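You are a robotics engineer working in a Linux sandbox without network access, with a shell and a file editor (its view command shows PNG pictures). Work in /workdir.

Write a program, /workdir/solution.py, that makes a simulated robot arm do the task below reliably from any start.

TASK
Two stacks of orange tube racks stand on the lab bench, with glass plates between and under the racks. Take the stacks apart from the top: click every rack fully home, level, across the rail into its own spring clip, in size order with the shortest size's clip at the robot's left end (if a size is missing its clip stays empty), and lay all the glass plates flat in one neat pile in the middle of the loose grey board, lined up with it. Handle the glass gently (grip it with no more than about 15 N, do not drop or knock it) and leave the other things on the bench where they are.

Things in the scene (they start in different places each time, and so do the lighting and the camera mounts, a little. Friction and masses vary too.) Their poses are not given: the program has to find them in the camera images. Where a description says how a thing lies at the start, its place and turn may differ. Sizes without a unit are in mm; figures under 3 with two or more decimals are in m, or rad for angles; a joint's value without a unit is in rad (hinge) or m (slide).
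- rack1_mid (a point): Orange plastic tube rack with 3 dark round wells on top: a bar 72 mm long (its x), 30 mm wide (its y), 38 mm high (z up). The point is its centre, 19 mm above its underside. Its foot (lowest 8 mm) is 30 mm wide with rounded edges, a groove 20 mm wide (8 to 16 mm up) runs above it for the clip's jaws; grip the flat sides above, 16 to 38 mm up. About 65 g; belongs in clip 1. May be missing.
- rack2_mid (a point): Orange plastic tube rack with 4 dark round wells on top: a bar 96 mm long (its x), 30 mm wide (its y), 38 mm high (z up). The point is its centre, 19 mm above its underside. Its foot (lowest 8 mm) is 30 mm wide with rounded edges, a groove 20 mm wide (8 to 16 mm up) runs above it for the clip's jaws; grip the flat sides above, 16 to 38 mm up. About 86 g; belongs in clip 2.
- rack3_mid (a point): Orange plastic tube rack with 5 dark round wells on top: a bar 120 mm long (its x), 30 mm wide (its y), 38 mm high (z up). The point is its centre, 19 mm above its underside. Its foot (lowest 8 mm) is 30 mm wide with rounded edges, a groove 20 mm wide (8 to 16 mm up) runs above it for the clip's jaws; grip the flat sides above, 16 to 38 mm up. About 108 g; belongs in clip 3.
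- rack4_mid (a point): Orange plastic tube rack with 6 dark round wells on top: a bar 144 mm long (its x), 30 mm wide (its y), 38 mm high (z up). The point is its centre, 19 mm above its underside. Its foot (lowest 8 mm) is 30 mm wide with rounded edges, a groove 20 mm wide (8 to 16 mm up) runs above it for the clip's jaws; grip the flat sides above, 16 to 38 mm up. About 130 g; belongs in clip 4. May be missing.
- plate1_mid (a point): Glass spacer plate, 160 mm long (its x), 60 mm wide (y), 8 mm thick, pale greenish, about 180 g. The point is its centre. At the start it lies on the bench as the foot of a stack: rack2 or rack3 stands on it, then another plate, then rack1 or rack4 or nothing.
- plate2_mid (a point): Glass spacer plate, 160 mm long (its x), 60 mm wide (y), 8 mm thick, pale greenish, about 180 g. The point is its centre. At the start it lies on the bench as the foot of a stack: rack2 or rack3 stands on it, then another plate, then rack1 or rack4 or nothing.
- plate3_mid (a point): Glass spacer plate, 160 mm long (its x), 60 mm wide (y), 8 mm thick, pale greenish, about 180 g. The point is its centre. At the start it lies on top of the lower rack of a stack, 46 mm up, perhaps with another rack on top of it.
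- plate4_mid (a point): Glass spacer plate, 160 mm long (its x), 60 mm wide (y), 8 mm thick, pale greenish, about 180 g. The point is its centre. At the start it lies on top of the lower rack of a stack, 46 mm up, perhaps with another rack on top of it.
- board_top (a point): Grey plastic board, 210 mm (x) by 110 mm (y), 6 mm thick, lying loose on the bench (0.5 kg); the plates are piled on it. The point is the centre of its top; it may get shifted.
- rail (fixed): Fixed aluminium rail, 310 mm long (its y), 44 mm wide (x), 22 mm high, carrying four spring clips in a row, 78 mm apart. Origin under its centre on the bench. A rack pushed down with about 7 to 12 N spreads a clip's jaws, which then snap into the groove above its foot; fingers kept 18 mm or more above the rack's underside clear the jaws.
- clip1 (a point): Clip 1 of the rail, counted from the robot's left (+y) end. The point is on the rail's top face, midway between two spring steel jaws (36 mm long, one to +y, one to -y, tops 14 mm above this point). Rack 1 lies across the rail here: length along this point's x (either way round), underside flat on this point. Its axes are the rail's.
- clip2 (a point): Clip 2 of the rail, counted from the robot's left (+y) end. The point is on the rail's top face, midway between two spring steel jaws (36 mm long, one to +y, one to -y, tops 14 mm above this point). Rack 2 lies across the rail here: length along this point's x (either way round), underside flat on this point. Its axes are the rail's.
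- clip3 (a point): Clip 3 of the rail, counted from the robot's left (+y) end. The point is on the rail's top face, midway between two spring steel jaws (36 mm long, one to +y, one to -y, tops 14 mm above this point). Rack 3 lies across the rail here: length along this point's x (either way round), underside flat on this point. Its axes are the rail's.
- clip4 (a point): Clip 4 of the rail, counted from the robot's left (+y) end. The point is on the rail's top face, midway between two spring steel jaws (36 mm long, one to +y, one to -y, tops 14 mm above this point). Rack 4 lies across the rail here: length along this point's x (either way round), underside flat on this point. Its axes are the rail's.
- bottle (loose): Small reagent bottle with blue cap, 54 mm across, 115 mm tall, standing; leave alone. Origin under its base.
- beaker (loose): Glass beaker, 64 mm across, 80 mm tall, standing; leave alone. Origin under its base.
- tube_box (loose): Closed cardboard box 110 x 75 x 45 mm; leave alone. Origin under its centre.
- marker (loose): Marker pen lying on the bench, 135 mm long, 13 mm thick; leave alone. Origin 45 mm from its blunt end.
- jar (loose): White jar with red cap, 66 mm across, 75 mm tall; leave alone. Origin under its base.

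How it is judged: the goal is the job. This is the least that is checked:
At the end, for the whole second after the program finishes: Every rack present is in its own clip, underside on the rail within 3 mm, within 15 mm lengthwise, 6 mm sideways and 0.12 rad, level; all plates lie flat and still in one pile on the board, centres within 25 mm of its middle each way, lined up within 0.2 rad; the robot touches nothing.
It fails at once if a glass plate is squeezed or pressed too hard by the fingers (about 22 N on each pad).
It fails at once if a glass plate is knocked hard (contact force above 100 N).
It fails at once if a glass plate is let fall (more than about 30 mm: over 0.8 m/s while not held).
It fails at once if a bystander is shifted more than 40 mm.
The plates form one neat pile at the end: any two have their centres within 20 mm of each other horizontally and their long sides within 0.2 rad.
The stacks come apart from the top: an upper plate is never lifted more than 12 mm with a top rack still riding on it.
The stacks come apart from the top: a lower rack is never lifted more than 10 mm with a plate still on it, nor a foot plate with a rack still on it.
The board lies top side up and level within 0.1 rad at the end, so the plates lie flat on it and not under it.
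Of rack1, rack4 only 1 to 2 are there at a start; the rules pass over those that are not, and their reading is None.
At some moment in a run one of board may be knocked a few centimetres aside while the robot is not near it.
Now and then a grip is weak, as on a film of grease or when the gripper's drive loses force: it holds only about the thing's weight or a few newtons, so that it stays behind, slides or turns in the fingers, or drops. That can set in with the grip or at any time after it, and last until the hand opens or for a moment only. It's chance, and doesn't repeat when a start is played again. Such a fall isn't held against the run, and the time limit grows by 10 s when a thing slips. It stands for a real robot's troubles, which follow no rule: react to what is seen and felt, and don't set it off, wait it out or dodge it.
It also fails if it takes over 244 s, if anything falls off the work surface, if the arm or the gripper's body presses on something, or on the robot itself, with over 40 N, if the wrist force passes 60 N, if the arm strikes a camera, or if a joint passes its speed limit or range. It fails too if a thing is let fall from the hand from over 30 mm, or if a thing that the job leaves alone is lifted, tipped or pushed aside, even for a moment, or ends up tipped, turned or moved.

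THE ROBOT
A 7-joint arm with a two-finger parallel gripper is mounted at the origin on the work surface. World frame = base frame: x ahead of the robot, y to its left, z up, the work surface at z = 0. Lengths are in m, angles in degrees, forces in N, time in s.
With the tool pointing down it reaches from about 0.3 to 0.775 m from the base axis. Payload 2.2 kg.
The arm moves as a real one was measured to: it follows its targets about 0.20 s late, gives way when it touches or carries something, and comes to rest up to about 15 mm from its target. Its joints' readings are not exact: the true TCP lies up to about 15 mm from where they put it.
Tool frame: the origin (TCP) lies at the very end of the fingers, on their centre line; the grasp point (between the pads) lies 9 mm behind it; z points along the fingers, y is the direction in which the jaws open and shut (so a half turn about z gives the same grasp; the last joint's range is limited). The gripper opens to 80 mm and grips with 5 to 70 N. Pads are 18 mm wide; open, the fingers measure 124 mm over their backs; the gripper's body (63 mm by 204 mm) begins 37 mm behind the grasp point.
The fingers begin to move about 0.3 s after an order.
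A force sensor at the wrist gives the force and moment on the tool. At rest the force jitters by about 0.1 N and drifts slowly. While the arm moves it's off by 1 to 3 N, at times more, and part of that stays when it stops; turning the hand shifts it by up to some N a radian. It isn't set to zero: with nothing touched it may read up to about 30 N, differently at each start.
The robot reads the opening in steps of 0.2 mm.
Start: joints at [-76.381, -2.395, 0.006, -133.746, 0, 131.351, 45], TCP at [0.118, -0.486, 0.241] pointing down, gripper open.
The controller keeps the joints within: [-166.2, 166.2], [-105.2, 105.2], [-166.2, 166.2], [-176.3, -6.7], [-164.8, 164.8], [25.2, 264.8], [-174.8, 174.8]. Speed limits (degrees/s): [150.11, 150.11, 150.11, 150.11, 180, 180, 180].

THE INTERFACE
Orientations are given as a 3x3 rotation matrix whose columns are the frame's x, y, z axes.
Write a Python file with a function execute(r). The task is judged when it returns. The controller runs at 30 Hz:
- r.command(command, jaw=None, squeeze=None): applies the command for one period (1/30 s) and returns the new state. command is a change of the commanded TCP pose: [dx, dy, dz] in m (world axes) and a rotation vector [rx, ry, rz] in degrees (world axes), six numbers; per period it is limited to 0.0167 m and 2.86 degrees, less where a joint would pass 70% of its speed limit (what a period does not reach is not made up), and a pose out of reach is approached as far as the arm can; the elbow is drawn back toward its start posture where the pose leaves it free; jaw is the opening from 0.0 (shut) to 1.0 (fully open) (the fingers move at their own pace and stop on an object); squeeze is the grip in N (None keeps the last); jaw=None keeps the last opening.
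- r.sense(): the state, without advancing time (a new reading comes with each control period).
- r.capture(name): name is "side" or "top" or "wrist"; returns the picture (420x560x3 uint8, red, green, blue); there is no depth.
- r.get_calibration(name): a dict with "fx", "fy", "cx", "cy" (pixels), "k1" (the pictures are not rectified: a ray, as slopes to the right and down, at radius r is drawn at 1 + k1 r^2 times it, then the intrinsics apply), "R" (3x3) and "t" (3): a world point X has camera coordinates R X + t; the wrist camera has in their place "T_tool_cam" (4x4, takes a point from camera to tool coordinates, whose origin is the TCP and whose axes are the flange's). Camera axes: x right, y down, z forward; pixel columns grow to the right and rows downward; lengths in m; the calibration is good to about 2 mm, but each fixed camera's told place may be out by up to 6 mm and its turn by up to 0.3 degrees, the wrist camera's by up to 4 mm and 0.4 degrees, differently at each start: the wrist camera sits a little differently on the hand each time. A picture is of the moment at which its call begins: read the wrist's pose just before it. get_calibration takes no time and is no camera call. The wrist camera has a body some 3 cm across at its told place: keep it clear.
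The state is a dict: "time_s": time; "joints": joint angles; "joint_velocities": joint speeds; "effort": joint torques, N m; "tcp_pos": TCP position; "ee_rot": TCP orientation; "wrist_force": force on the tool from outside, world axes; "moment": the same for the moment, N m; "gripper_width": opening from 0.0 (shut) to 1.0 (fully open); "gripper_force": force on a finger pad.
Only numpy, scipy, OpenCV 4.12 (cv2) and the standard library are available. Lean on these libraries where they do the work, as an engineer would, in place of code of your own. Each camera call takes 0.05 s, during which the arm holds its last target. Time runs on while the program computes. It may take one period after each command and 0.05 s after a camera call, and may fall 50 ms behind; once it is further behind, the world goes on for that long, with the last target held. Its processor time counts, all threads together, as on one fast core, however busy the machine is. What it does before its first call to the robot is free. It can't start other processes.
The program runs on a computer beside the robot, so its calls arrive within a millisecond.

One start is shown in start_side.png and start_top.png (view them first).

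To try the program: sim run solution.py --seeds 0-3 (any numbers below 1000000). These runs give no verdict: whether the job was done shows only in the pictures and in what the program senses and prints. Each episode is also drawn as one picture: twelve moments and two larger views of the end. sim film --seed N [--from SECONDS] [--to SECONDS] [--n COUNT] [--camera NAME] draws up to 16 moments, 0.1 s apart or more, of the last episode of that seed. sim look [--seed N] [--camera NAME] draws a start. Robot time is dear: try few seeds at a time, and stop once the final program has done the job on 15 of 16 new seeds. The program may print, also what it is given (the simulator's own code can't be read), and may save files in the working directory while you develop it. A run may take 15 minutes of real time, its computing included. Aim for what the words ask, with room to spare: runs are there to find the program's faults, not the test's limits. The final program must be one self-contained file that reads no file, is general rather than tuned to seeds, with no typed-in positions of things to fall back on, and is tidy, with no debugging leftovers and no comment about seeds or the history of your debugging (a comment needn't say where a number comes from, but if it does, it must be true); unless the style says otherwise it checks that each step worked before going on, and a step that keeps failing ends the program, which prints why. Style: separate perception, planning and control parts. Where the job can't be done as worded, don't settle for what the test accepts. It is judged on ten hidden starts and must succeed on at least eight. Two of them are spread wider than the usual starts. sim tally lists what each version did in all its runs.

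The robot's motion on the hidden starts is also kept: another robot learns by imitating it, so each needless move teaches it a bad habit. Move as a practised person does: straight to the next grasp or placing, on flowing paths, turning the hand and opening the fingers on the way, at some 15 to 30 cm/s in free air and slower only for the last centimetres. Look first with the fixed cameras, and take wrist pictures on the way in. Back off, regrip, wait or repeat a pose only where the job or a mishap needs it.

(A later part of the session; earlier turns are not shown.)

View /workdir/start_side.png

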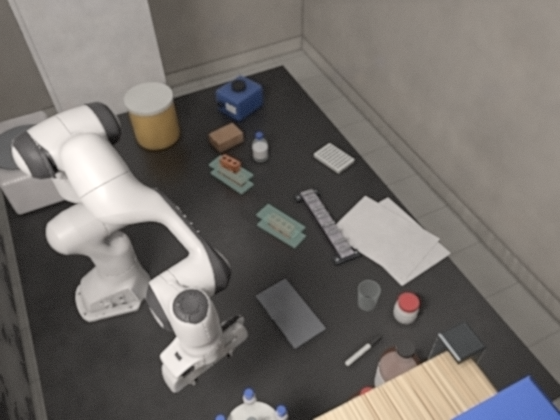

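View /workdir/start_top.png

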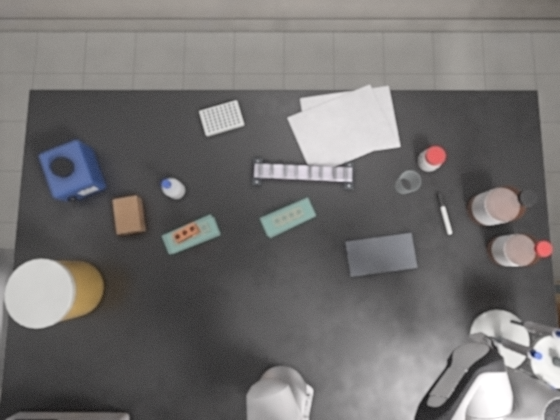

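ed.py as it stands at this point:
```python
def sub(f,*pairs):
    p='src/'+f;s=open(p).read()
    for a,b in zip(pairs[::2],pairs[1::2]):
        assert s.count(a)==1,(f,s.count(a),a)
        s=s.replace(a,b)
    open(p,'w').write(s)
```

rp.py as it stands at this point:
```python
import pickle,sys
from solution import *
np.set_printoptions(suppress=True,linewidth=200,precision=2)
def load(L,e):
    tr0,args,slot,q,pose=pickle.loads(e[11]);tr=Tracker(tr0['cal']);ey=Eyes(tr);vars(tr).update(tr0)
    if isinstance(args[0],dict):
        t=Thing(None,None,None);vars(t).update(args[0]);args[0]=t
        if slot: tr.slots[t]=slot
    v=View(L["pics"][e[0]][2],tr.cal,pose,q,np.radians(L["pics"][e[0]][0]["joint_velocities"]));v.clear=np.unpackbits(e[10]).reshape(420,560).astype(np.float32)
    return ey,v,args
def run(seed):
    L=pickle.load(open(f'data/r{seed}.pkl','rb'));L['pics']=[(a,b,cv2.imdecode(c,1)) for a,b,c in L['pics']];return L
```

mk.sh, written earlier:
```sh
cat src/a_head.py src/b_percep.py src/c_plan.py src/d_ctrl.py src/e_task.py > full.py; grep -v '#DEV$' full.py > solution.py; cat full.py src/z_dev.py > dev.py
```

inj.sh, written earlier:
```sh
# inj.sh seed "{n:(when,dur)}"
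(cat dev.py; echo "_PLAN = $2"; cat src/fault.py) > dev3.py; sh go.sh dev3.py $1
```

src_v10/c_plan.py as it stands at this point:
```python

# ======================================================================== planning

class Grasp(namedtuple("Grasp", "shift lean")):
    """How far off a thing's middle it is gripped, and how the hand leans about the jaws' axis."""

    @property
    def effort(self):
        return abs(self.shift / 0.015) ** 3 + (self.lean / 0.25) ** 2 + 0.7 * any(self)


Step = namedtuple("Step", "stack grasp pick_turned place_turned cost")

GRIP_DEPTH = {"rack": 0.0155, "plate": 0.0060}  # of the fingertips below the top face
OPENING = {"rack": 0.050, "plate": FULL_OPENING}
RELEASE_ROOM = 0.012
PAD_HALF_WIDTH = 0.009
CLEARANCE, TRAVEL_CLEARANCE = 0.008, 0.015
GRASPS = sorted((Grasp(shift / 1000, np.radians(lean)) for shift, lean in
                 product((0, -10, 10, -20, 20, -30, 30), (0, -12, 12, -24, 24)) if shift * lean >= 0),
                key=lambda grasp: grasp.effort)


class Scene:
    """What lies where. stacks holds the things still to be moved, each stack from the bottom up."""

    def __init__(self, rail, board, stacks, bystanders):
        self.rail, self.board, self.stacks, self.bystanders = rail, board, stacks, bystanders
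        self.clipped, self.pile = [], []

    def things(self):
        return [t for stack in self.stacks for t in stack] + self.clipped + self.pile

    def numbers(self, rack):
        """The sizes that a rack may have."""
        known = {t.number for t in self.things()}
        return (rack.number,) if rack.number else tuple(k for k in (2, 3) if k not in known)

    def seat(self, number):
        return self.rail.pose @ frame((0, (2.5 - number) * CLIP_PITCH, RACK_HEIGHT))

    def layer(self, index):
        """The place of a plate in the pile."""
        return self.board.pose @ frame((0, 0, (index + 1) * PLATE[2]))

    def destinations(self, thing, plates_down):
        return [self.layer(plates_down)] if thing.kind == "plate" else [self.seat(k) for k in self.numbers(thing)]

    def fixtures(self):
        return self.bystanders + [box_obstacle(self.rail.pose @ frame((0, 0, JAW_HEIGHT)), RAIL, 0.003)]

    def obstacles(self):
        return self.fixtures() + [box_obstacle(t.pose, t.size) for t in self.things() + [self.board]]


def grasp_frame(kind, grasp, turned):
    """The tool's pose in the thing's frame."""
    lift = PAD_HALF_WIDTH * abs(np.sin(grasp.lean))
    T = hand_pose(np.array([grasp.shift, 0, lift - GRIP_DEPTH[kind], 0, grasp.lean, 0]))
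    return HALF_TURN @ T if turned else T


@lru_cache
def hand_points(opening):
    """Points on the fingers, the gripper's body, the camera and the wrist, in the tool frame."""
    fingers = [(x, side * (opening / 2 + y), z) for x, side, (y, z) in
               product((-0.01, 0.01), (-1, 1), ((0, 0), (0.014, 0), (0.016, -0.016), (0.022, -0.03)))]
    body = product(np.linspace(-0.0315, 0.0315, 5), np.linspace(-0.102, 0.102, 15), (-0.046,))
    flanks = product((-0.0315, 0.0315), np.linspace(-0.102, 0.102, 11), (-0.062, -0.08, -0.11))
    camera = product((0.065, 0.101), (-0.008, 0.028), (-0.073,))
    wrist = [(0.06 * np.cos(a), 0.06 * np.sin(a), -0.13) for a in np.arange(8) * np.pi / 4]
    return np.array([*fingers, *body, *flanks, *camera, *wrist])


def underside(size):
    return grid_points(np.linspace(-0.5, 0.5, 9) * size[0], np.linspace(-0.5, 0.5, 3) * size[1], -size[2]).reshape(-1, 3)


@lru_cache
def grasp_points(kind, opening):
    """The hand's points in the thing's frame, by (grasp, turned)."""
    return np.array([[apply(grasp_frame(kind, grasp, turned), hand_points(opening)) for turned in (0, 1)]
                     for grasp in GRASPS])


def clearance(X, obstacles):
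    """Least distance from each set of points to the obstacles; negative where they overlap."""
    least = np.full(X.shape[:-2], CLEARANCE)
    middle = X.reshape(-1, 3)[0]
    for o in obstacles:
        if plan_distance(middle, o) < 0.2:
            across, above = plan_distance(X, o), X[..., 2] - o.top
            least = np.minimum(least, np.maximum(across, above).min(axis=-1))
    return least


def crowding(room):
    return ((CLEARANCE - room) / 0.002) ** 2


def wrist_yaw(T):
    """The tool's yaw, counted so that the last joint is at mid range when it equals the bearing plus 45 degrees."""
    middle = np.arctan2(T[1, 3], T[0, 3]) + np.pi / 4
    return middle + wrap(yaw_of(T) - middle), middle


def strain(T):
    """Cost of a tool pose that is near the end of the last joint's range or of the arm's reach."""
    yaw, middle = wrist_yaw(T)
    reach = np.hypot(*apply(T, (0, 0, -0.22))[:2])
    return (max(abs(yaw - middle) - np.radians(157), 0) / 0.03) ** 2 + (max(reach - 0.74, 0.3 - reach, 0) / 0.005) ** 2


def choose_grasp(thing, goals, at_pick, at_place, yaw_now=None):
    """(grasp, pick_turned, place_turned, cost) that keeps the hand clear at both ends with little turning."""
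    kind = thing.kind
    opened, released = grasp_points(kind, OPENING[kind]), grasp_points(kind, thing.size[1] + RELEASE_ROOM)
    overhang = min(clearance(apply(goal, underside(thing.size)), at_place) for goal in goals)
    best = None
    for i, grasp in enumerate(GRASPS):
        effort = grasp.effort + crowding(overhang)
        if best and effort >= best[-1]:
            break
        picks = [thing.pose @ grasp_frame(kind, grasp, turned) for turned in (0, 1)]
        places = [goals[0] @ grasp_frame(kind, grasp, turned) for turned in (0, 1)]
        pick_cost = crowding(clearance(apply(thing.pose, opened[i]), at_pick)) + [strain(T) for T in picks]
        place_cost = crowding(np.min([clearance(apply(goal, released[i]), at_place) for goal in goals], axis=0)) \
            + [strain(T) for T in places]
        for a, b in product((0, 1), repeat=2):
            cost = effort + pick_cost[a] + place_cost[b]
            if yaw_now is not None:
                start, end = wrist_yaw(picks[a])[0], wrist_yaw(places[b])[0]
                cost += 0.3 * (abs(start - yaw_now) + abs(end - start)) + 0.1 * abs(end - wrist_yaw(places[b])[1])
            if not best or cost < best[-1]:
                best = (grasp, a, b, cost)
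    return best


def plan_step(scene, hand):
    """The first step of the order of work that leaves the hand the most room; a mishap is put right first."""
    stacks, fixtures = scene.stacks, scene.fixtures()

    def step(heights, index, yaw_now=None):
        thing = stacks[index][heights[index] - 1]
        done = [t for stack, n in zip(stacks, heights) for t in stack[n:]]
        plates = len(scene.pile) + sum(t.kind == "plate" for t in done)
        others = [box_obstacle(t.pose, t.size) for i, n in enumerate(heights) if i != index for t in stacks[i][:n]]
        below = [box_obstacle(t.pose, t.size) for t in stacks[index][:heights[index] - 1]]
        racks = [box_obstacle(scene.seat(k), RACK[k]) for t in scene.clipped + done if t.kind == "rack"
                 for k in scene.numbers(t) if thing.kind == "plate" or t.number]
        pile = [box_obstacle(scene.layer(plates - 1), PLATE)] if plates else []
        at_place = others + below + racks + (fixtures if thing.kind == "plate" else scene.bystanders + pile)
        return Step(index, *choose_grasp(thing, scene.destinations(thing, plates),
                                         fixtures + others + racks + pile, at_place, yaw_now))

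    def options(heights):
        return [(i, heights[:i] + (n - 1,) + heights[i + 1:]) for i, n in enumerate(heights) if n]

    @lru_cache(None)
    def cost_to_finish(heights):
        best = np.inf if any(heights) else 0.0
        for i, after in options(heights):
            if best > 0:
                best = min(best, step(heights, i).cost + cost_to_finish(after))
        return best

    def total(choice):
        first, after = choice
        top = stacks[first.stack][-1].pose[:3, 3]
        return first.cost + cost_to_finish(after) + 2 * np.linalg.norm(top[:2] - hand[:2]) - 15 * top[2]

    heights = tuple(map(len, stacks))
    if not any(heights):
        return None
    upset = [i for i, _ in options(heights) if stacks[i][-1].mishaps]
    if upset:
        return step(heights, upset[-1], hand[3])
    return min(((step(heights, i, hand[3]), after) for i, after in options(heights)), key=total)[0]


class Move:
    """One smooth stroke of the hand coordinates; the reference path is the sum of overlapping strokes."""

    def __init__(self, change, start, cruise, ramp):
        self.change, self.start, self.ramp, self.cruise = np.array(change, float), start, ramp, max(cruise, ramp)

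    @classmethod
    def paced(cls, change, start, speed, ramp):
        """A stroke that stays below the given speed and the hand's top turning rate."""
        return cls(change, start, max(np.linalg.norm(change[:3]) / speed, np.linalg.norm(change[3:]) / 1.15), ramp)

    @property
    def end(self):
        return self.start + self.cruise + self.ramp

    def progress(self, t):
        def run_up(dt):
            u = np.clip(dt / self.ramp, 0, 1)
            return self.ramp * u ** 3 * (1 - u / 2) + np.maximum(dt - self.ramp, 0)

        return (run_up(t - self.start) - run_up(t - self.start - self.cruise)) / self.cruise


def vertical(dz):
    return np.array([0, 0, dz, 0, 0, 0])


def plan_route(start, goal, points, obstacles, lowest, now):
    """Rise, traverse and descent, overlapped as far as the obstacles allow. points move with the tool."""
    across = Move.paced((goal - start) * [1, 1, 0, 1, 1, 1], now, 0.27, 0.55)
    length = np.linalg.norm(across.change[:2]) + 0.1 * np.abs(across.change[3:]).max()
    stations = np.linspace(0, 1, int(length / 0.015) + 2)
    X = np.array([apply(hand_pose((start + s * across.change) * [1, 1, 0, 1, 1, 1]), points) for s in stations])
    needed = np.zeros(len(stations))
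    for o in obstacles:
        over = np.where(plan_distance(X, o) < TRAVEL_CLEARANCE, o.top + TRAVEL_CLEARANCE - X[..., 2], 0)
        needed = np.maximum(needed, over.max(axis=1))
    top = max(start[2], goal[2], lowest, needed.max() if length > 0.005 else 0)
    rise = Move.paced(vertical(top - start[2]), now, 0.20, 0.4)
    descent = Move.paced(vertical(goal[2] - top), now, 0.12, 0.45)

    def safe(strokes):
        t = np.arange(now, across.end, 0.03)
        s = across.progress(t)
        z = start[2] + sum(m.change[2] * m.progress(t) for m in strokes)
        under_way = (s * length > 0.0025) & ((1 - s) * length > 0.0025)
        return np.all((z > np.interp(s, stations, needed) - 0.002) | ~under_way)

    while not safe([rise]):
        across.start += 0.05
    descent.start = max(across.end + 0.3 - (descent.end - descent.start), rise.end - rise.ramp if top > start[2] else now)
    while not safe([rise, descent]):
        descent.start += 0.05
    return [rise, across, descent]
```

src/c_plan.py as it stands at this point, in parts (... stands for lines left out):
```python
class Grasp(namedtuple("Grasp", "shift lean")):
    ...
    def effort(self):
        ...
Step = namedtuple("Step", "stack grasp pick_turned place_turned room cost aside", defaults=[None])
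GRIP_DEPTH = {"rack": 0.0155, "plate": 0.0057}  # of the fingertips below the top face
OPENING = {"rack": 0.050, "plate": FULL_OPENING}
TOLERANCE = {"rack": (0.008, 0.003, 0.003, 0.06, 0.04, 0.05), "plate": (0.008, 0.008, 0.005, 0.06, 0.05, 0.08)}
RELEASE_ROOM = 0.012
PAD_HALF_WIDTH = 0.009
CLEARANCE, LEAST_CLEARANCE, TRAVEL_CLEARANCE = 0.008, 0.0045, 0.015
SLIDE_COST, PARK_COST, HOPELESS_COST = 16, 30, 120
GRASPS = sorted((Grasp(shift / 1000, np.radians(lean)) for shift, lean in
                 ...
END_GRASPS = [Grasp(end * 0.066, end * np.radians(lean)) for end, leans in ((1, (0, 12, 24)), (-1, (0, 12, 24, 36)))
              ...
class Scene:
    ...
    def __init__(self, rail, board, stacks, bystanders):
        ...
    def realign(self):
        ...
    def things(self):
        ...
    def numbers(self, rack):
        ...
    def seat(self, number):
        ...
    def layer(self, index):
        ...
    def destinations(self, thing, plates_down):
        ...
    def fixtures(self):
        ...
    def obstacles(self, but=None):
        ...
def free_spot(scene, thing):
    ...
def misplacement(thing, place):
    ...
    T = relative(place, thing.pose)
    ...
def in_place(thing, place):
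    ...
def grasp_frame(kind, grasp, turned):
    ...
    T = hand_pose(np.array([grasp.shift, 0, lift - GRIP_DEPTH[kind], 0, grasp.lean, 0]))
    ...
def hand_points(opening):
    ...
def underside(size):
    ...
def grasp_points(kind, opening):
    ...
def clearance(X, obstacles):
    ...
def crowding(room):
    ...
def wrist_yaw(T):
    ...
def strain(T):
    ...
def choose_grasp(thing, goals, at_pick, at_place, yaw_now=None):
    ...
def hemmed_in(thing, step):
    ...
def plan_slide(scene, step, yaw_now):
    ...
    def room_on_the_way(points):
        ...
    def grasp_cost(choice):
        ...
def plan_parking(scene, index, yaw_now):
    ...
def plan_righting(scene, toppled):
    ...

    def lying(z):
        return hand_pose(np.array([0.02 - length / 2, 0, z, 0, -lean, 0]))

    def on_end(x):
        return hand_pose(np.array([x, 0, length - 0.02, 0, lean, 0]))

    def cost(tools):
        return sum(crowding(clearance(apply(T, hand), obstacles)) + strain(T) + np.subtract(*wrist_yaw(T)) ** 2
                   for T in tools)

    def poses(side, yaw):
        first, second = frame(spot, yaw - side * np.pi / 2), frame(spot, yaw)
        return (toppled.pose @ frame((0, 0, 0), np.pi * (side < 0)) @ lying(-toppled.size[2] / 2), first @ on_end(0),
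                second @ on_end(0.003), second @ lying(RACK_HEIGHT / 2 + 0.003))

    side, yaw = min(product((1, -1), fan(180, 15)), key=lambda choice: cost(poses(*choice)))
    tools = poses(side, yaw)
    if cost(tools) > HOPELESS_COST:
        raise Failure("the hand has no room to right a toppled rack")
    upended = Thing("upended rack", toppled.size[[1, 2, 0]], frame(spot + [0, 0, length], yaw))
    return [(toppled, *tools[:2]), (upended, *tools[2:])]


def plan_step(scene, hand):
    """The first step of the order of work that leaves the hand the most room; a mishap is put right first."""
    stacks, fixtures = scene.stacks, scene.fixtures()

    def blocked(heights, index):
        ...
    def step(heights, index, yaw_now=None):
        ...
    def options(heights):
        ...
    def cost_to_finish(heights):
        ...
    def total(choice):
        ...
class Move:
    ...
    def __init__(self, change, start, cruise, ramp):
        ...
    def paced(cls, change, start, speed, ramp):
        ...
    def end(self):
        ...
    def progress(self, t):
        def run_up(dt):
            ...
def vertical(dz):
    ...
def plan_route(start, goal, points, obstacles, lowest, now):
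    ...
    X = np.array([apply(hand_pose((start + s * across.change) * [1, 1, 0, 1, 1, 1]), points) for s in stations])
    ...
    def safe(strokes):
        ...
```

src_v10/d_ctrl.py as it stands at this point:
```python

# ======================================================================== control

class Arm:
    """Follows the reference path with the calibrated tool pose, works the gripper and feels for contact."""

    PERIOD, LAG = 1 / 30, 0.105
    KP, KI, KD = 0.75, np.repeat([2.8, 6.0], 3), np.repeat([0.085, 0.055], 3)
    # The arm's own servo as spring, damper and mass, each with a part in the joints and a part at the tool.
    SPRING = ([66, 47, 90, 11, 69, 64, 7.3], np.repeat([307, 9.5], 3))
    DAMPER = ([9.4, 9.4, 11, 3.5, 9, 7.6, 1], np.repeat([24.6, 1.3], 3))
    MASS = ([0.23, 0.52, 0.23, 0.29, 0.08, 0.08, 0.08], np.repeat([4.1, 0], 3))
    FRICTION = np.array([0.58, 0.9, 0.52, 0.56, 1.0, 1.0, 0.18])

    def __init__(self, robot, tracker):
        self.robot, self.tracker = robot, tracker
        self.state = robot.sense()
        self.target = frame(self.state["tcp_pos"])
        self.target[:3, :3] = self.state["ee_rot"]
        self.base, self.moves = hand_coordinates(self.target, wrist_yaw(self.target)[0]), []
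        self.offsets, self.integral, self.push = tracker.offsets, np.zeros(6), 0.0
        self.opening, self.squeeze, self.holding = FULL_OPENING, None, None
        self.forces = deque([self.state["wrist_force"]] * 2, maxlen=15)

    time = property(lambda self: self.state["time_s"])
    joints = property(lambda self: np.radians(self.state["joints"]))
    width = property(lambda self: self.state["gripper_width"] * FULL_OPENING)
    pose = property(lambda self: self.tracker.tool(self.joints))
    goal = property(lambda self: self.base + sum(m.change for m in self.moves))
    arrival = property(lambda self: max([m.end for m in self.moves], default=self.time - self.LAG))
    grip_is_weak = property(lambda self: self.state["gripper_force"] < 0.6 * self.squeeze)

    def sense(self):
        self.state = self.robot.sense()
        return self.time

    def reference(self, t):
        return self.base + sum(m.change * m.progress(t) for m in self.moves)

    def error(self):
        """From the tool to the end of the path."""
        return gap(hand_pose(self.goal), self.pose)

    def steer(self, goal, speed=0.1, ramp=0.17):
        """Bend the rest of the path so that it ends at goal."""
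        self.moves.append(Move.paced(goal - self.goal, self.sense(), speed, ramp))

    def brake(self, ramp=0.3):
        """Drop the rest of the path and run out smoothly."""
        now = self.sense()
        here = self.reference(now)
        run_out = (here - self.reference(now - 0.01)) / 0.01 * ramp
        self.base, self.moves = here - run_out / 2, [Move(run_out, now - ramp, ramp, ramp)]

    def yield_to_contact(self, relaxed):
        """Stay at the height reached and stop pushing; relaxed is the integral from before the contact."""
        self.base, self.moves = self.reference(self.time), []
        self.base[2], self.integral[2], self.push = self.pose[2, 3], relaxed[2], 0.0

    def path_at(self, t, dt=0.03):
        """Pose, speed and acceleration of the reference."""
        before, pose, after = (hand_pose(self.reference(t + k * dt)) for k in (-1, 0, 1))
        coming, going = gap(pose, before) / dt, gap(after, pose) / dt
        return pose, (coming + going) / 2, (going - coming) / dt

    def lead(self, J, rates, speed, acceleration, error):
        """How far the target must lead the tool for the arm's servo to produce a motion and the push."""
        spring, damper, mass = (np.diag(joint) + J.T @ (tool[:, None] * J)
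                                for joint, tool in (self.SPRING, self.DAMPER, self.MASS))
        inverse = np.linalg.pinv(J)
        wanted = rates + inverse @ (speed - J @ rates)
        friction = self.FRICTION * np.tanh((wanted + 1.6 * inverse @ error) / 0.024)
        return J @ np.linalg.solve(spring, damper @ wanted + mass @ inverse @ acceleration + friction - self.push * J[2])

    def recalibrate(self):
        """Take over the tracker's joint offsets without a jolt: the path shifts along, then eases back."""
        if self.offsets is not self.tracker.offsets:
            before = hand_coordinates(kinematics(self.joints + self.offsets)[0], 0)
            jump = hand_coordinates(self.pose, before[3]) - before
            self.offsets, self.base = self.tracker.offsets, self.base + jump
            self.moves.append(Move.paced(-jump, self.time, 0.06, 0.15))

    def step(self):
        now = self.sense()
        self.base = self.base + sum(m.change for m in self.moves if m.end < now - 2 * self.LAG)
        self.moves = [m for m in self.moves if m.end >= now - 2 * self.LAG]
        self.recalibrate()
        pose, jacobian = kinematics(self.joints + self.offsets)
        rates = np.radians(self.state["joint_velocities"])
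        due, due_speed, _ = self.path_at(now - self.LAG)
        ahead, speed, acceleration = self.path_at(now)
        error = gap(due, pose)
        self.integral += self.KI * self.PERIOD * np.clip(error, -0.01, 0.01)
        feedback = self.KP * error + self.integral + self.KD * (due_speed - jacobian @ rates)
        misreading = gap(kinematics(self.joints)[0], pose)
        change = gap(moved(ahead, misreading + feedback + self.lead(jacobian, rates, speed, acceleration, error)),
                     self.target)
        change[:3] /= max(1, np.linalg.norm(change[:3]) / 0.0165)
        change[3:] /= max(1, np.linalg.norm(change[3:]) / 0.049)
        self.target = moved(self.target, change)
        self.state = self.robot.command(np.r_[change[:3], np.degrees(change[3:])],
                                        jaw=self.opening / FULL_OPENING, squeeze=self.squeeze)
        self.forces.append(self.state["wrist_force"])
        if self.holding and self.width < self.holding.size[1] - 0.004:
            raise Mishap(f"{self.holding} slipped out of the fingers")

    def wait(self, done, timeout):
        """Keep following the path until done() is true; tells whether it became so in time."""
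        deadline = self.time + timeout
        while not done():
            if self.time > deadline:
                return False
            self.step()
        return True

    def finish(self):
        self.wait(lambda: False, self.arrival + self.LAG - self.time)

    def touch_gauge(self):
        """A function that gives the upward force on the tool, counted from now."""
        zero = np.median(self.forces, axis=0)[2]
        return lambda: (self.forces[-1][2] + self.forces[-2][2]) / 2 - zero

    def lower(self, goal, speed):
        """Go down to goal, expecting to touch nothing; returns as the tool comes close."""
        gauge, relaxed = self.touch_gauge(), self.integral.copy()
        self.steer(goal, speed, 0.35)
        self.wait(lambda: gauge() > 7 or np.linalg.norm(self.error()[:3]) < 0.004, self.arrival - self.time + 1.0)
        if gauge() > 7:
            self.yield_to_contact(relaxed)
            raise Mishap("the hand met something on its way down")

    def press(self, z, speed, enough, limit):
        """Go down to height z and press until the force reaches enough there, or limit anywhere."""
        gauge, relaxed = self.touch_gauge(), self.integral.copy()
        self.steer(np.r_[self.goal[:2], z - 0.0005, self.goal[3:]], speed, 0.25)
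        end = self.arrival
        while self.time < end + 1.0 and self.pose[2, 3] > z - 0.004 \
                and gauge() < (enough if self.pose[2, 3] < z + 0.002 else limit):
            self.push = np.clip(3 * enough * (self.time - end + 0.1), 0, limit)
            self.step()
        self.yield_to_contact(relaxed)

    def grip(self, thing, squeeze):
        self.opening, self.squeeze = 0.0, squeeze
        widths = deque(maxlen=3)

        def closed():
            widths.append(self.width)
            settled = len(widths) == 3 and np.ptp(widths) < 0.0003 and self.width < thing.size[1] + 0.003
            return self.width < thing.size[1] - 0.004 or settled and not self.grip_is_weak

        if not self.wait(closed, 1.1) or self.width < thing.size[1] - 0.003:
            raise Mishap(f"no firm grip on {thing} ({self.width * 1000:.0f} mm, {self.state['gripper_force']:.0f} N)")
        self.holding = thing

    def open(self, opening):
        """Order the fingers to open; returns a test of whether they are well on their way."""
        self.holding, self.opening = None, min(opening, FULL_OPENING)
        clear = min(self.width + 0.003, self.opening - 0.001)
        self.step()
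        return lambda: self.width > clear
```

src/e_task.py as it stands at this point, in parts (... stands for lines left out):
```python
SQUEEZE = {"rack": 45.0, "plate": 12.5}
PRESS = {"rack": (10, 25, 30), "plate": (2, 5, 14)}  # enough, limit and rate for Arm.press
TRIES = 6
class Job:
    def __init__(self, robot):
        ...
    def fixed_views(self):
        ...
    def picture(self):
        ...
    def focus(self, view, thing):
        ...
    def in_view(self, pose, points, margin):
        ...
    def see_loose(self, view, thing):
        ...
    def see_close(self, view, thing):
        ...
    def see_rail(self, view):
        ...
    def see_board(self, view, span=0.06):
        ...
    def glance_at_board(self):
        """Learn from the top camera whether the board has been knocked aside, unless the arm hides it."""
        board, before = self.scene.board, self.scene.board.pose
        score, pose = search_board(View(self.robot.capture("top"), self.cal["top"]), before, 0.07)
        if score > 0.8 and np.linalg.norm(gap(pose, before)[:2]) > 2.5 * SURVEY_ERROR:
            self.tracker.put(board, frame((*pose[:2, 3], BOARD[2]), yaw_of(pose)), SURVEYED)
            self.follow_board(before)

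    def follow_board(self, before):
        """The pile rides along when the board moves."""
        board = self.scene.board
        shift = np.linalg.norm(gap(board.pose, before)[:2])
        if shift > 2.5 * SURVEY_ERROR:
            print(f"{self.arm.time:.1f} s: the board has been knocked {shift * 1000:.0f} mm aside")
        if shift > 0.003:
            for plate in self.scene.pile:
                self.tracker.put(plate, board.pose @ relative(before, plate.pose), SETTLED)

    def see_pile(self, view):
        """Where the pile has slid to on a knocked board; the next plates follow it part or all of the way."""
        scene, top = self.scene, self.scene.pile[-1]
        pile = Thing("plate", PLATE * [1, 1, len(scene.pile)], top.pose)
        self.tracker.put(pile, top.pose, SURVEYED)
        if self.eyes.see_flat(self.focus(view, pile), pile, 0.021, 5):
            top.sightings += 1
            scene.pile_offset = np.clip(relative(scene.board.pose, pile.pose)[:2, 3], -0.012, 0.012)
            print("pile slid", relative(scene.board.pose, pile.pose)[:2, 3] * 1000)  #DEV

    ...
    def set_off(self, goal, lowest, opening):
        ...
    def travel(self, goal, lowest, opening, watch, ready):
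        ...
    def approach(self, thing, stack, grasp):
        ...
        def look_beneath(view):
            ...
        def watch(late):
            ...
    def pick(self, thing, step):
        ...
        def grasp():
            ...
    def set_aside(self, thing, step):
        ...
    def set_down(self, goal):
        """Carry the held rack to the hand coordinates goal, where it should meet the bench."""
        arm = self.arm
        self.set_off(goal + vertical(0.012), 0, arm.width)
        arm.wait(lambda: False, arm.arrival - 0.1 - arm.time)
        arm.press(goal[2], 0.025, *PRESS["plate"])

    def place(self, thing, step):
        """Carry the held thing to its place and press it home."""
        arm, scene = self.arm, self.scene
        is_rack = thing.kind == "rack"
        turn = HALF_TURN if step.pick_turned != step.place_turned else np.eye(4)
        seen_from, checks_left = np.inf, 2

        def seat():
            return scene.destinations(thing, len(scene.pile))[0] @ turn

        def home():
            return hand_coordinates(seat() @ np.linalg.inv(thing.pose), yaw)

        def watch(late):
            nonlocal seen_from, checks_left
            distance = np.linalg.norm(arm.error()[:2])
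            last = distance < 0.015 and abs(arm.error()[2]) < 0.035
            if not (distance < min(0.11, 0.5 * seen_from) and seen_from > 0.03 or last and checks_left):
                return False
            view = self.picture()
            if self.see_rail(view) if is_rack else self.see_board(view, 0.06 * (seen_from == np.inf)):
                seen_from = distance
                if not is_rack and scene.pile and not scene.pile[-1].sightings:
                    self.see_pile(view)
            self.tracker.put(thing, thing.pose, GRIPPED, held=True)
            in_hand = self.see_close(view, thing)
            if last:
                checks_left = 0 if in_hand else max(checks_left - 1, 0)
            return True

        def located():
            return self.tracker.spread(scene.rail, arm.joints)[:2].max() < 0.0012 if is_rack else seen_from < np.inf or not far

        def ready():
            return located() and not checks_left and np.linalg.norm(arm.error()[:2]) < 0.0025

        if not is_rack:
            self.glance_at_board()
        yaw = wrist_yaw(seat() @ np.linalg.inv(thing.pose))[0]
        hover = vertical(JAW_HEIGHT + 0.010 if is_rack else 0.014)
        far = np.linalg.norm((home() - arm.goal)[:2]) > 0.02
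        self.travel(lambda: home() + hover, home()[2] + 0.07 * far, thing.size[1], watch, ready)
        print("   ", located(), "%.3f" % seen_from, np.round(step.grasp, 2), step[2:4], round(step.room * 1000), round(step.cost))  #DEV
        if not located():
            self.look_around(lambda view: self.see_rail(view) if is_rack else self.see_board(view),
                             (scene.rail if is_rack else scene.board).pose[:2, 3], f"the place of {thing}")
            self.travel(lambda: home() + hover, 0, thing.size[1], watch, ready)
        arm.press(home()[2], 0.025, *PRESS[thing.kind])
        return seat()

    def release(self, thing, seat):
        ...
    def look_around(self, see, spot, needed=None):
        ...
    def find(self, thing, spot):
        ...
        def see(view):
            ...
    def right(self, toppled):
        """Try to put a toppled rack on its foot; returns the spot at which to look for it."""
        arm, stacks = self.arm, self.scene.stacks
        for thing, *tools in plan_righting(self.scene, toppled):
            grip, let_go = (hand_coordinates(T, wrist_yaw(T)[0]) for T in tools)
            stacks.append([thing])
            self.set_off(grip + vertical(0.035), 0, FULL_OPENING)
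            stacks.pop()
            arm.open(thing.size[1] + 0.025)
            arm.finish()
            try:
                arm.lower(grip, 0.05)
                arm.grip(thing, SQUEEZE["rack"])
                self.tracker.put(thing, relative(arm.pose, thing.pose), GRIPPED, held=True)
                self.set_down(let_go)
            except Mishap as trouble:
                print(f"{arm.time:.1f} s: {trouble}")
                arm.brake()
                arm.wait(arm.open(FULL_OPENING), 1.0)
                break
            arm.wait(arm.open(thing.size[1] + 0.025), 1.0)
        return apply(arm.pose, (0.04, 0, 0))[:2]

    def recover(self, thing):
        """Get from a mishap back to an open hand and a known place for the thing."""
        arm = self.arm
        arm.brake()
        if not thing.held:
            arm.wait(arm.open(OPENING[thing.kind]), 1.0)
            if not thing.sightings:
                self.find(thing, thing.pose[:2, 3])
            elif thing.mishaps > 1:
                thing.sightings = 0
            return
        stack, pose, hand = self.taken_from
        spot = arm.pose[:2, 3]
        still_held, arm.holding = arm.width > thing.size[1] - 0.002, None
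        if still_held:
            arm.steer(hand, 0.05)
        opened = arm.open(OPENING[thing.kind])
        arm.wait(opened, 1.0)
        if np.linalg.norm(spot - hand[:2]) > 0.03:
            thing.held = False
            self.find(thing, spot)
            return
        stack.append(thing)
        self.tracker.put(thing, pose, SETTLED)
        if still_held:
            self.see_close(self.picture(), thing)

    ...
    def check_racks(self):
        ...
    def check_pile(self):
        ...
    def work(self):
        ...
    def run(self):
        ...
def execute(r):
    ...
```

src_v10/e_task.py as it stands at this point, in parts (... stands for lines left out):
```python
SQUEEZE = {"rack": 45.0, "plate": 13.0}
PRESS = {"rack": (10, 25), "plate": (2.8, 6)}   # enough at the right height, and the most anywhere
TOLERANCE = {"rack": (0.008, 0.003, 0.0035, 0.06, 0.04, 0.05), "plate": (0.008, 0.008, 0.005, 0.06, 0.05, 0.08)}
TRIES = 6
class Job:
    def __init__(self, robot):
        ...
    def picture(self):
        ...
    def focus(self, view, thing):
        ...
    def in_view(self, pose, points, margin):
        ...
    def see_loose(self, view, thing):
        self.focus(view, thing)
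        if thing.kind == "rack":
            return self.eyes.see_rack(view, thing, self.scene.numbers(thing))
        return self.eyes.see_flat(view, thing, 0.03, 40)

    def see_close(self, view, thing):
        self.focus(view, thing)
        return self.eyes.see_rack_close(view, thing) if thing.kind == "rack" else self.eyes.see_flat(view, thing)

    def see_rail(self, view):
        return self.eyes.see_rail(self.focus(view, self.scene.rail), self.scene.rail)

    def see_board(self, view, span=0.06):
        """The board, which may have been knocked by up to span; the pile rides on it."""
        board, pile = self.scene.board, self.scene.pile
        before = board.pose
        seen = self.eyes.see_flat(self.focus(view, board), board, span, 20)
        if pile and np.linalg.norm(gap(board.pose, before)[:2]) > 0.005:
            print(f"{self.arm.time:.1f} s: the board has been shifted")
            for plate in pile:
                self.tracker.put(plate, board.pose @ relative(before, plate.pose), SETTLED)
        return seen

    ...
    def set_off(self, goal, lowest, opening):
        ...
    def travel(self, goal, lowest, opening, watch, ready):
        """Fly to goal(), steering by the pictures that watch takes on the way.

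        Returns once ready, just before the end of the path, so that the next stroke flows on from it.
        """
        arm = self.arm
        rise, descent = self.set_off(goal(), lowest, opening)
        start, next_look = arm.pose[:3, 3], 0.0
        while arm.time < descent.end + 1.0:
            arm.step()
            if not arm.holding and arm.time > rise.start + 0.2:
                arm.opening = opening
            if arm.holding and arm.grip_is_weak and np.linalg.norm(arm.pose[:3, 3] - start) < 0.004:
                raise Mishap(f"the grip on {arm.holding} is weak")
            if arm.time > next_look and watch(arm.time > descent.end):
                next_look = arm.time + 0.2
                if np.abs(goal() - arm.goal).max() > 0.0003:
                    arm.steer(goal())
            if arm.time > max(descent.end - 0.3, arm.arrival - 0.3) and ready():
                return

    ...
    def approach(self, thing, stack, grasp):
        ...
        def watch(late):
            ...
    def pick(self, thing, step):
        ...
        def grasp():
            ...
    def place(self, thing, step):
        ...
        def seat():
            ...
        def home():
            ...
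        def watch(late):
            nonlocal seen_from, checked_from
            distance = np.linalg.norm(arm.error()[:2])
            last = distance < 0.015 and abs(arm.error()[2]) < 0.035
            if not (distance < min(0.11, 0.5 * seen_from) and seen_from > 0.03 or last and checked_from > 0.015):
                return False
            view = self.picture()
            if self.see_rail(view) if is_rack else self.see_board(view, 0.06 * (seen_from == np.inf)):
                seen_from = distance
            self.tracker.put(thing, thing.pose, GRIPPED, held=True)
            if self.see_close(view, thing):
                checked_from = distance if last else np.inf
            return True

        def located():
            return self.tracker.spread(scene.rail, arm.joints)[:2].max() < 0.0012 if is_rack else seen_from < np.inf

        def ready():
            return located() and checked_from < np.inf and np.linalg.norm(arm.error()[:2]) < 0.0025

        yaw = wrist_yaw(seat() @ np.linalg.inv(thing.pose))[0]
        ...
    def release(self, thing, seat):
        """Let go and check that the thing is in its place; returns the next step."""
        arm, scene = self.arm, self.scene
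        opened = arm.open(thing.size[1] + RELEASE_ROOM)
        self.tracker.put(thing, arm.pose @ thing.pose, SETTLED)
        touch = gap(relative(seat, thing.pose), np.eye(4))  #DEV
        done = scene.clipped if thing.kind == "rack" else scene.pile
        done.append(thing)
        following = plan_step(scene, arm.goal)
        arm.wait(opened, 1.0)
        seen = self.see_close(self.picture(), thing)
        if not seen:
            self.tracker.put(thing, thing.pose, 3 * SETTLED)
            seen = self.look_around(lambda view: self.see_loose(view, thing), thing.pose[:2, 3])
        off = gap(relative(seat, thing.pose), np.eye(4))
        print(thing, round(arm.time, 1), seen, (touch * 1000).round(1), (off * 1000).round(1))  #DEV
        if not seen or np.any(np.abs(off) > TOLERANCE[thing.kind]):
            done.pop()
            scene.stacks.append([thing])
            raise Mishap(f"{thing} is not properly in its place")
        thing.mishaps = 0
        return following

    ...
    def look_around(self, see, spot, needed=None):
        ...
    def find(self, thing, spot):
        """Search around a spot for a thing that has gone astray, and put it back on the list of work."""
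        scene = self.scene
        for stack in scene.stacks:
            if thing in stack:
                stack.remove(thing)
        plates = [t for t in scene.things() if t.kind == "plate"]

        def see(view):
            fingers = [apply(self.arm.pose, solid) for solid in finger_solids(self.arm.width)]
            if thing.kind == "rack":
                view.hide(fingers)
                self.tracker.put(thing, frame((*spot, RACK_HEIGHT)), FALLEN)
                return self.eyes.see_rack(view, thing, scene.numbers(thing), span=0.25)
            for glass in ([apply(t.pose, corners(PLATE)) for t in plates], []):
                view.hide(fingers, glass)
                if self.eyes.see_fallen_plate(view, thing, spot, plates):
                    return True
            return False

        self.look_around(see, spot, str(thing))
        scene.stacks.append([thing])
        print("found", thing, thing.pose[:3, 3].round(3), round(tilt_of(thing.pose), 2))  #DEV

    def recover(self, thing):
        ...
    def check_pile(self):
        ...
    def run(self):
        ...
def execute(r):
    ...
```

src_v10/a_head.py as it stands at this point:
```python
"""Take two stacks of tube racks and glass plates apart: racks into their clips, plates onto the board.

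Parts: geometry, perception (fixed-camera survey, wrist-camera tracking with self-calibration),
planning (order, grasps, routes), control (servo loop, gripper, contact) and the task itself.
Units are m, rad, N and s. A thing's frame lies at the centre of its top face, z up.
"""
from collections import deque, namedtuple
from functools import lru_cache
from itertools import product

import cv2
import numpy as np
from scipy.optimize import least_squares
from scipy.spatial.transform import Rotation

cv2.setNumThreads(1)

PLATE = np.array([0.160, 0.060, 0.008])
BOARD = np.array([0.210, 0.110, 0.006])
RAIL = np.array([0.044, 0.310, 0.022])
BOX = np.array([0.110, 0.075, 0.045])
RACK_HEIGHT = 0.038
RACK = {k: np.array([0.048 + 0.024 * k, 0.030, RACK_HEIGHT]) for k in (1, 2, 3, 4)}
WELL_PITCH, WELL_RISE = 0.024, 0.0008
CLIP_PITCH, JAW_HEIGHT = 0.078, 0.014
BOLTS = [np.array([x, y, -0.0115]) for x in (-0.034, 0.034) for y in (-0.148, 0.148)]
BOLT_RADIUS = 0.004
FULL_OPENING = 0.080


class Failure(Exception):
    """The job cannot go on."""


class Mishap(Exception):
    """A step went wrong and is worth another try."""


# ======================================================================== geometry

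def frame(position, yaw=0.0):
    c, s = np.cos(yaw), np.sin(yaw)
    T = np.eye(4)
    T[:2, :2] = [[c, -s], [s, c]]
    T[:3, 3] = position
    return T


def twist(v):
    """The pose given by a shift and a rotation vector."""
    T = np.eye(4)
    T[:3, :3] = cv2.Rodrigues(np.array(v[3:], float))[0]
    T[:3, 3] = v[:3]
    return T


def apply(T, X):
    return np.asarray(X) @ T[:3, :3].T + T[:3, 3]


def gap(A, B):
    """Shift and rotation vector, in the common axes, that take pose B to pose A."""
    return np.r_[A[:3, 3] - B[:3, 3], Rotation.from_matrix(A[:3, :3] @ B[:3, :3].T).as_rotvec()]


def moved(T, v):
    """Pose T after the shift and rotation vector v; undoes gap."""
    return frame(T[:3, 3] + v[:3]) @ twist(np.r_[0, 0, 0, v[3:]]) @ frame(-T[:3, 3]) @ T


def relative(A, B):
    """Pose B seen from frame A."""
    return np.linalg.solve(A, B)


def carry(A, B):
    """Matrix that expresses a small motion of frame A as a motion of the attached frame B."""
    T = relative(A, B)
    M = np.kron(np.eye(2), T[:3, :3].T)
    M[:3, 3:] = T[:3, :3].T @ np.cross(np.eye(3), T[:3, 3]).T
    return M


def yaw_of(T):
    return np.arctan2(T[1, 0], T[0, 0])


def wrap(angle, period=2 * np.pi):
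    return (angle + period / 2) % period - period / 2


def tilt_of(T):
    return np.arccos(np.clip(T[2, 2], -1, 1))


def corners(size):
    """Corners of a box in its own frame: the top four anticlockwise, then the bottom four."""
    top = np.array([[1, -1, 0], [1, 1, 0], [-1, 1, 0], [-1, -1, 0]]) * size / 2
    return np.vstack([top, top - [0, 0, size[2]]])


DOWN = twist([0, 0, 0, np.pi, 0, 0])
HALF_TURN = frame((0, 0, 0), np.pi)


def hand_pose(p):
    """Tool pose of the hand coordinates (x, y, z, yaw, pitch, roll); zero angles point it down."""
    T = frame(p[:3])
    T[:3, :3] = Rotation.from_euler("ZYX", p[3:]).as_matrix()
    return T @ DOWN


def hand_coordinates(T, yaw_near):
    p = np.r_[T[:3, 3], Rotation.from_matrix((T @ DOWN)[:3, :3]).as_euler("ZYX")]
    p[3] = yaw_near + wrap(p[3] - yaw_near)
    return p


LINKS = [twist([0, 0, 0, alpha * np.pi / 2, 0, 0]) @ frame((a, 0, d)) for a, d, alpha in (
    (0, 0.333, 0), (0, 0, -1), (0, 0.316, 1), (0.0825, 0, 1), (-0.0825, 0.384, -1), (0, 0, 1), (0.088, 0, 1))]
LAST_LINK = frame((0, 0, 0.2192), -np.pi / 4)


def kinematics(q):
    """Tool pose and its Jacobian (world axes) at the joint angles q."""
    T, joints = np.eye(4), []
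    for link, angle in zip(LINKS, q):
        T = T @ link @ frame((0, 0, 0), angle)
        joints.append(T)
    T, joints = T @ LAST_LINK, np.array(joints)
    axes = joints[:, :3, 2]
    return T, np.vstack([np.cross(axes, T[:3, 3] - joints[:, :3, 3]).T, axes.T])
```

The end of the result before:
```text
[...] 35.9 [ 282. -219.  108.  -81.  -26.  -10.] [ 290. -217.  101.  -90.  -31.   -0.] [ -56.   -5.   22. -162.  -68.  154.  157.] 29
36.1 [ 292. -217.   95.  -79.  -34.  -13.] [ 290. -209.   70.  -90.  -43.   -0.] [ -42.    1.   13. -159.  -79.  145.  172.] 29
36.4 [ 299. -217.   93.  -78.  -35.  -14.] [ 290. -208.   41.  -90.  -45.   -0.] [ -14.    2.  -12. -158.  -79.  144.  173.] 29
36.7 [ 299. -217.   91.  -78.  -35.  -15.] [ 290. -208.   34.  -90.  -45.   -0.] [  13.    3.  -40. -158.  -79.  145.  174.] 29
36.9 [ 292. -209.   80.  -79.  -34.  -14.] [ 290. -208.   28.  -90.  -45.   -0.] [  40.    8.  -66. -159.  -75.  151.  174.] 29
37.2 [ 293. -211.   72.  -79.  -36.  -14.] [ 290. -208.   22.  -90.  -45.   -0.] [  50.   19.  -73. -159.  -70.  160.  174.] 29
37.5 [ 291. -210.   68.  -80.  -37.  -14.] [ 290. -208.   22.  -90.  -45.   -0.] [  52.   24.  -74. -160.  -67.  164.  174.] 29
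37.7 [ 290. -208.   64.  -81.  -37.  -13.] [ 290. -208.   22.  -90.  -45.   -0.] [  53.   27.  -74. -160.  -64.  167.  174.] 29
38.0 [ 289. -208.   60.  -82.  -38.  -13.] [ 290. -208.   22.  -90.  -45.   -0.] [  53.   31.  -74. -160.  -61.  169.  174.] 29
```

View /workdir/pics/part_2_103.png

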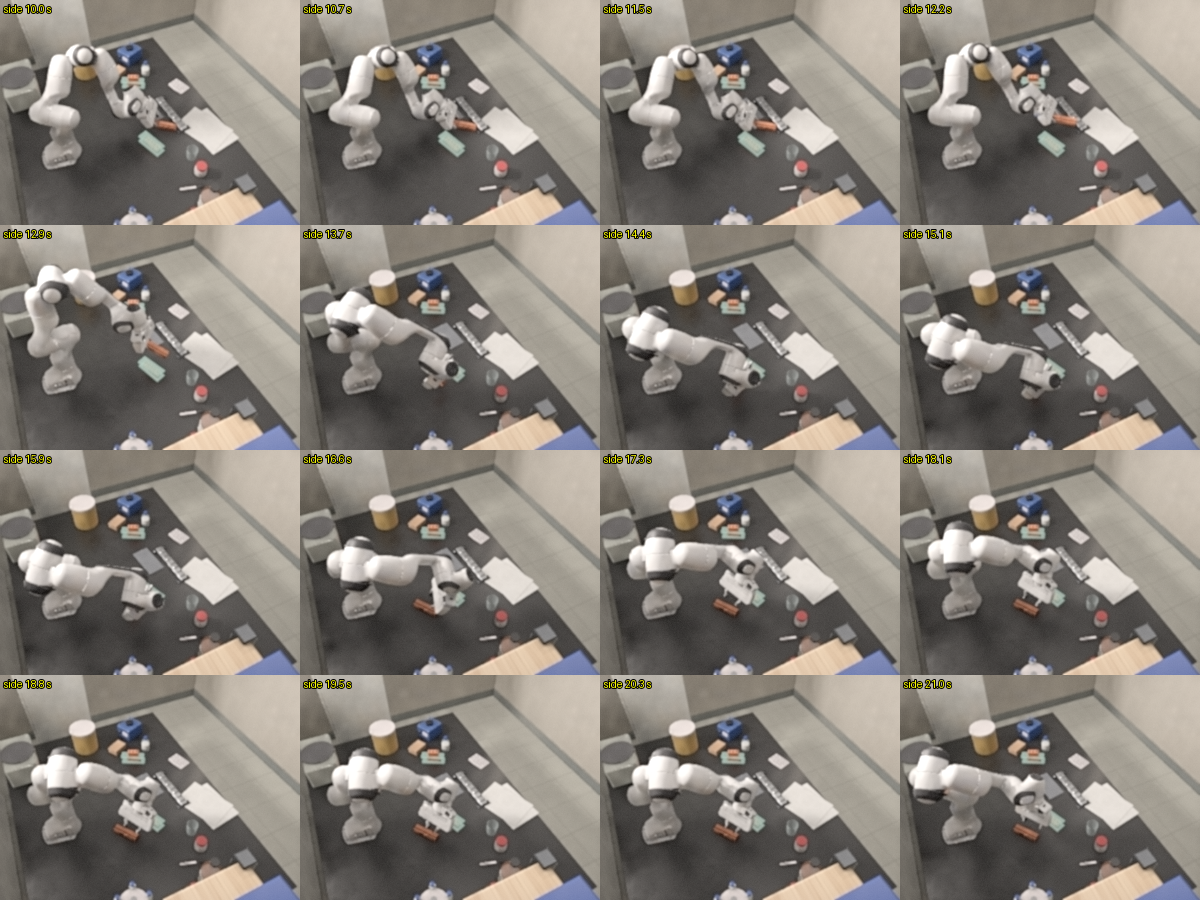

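```bash
cd /workdir && cat > e14.py <<'E'
from ed import sub
sub('c_plan.py',"def choose_grasp(",'''def contortion(T):
    """Cost of the joint angles that the arm takes on for a steeply leaning tool pose."""
    yaw, middle = wrist_yaw(T)
    q = np.array([middle - np.pi / 4, 0.3, 0, -2.3, 0, 2.6, middle - yaw])
    for share in (0.2, 0.25, 0.33, 0.5, 1, 1, 1):
        pose, jacobian = kinematics(q)
        q += share * np.linalg.pinv(jacobian) @ gap(T, pose)
    miss = np.linalg.norm(gap(T, kinematics(q)[0]))
    return 4 * q[2] ** 2 + q[4] ** 2 + (q[5] - 2.1) ** 2 + q[6] ** 2 / 4 + 100 * (max(abs(q[6]) - 2.5, 0) + miss)


def choose_grasp(''',
"""    def cost(tools):
        return sum(crowding(clearance(apply(T, hand), obstacles)) + strain(T) + np.subtract(*wrist_yaw(T)) ** 2
                   for T in tools)

    def poses(side, yaw):
        first, second = frame(spot, yaw - side * np.pi / 2), frame(spot, yaw)
        return (toppled.pose @ frame((0, 0, 0), np.pi * (side < 0)) @ lying(-toppled.size[2] / 2), first @ on_end(0),
                second @ on_end(0.003), second @ lying(RACK_HEIGHT / 2 + 0.003))

    side, yaw = min(product((1, -1), fan(180, 15)), key=lambda choice: cost(poses(*choice)))
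    tools = poses(side, yaw)
    if cost(tools) > HOPELESS_COST:
        raise Failure("the hand has no room to right a toppled rack")
    upended = Thing("upended rack", toppled.size[[1, 2, 0]], frame(spot + [0, 0, length], yaw))
    return [(toppled, *tools[:2]), (upended, *tools[2:])]
""","""    def cost(T):
        return crowding(clearance(apply(T, hand), obstacles)) + strain(T) + contortion(T)

    # side tells on which side of the hand the wells are during the first quarter turn.
    picks = {side: toppled.pose @ frame((0, 0, 0), np.pi * (side < 0)) @ lying(-toppled.size[2] / 2) for side in (1, -1)}
    side = min(picks, key=lambda side: cost(picks[side]))
    yaws = np.arange(16) * np.pi / 8
    costs = np.array([cost(frame(spot, yaw) @ on_end(0)) for yaw in yaws])
    yaw = yaws[np.argmin(costs + np.roll(costs, 4 * side))]
    tools = (picks[side], frame(spot, yaw - side * np.pi / 2) @ on_end(0), frame(spot, yaw) @ on_end(0.003),
             min((frame(spot, end) @ lying(RACK_HEIGHT / 2 + 0.003) for end in yaws), key=cost))
    if max(map(cost, tools)) > HOPELESS_COST:
        raise Failure("the hand has no room to right a toppled rack")
    upended = Thing("upended rack", toppled.size[[1, 2, 0]], frame(spot + [0, 0, length], yaw))
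    return [(toppled, *tools[:2]), (upended, *tools[2:])]
""",
'''        """A stroke that stays below the given speed and the hand's top turning rate."""
        return cls(change, start, max(np.linalg.norm(change[:3]) / speed, np.linalg.norm(change[3:]) / 1.15), ramp)
''','''        """A stroke that stays below the given speed and the hand's top rates of turning and leaning."""
        times = np.linalg.norm(change[:3]) / speed, np.linalg.norm(change[3:]) / 1.15, np.linalg.norm(change[4:]) / 0.45
        return cls(change, start, max(times), ramp)
''')
sub('d_ctrl.py',"np.clip(error, -0.01, 0.01)","np.clip(error, -self.WINDUP, self.WINDUP)",
"    # The arm's own servo as","    WINDUP = np.repeat([0.015, 0.08], 3)\n    # The arm's own servo as",
"    def touch_gauge(",'''    def settle(self):
        """Follow the path to its end and wait until the tool is really there."""
        self.finish()
        self.wait(lambda: np.all(np.abs(self.error()) < np.repeat([0.002, 0.012], 3)), 3.0)

    def touch_gauge(''')
sub('e_task.py',
"""            arm.open(thing.size[1] + 0.025)
            arm.finish()
""","""            arm.open(thing.size[1] + 0.025)
            arm.settle()
""",
'''        """Carry the held rack to the hand coordinates goal, where it should meet the bench."""''','''        """Carry the held thing to the hand coordinates goal, where it should meet what it is to rest on."""''',
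"        arm.wait(lambda: False, arm.arrival - 0.1 - arm.time)\n","        arm.settle()\n",
"""                if np.abs(goal() - arm.goal).max() > 0.0003:
""","""                if np.linalg.norm((goal() - arm.goal)[:2]) > 0.02:
                    arm.brake()
                    descent = self.set_off(goal(), 0, opening)[1]
                elif np.abs(goal() - arm.goal).max() > 0.0003:
""",
"def see_board(self, view, span=0.06):","def see_board(self, view, span=0.08):","0.06 * (seen_from == np.inf)","0.08 * (seen_from == np.inf)","before, 0.07)","before, 0.1)",
"""        def located():
""","""        def check_room():
            knocked = np.linalg.norm(gap(scene.board.pose, planned_board)[:2]) > KNOCK
            hand = apply(hand_pose(home()), hand_points(thing.size[1] + RELEASE_ROOM))
            if knocked and clearance(hand, scene.obstacles()) < LEAST_CLEARANCE:
                raise Mishap("the knocked board calls for another grasp")

        def located():
""",
"""                if not is_rack and scene.pile and not scene.pile[-1].sightings:
                    self.see_pile(view)
""","""                if not is_rack:
                    self.see_pile(view)
                    check_room()
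""",
"""        scene, top = self.scene, self.scene.pile[-1]
        pile = Thing""","""        scene = self.scene
        if not scene.pile or scene.pile[-1].sightings:
            return
        top = scene.pile[-1]
        pile = Thing""",
"""        if not is_rack:
            self.glance_at_board()
        yaw = wrist_yaw(seat() @ np.linalg.inv(thing.pose))[0]
""","""        yaw, planned_board = wrist_yaw(seat() @ np.linalg.inv(thing.pose))[0], scene.board.pose
        if not is_rack:
            self.glance_at_board()
            check_room()
""",
"np.linalg.norm(gap(pose, before)[:2]) > 2.5 * SURVEY_ERROR","np.linalg.norm(gap(pose, before)[:2]) > KNOCK","if shift > 2.5 * SURVEY_ERROR","if shift > KNOCK",
"TRIES = 6\n","KNOCK = 0.015  # a shift of the board that is no mere error of the survey\nTRIES = 6\n",
"""        following = plan_step(scene, arm.goal)
""","""        if thing.kind == "rack":
            self.glance_at_board()
        following = plan_step(scene, arm.goal)
""",
"""        spot = arm.pose[:2, 3]
        still_held, arm.holding = arm.width > thing.size[1] - 0.002, None
        if still_held:
            arm.steer(hand, 0.05)
        opened = arm.open(OPENING[thing.kind])
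        arm.wait(opened, 1.0)
        if np.linalg.norm(spot - hand[:2]) > 0.03:
            thing.held = False
            self.find(thing, spot)
            return
""","""        spot, still_held = arm.pose[:2, 3], arm.width > thing.size[1] - 0.002
        if still_held and np.linalg.norm((arm.goal - hand)[:3]) > 0.03:
            with suppress(Mishap):
                self.set_down(hand)
            spot, still_held = arm.pose[:2, 3], arm.width > thing.size[1] - 0.002
        elif still_held:
            arm.steer(hand, 0.05)
        arm.wait(arm.open(OPENING[thing.kind]), 1.0)
        if np.linalg.norm(spot - hand[:2]) > 0.03:
            self.find(thing, spot)
            return
""")
sub('a_head.py',"from functools","from contextlib import suppress\nfrom functools")
E
python3 e14.py; sh mk.sh; sh inj.sh 103 "{1:(0.7,0.25),4:(0.9,0.25),6:(-.035,.3)}"; cat > jl.py <<'E'
from rp import *
L=run(sys.argv[1]);a,b,k=map(float,sys.argv[2:5])
for s in L['steps'][::int(k)]:
    if a<s[0]<b: print(round(s[0],1),(s[1]*[1e3,1e3,1e3,57.3,57.3,57.3]).round(),(gap(s[2],hand_pose(s[1]))*[1e3,1e3,1e3,57.3,57.3,57.3]).round(),np.round(s[3]['joints']),round(s[3]['gripper_width']*80),s[3]['wrist_force'].round())
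E
python3 jl.py 103 8 34 14
```

```text
seed 103: ran (9.59 s, 0.51 s of it while the program computed)
  peaks (forces smoothed over 0.04 s; joint_speed as a share of its limit): {'wrist_N': 2.3, 'joint_speed': 0.35}
  printed:
    INJECT rack 4 5.2 [ 0.484 -0.169  0.111]
    5.9 s: rack 4 slipped out of the fingers
    8.0 s: rack 4 lies on its side
    Stopped: the hand has no room to right a toppled rack.
seed 103 drawn, picture: /workdir/pics/film_114_103.png
```

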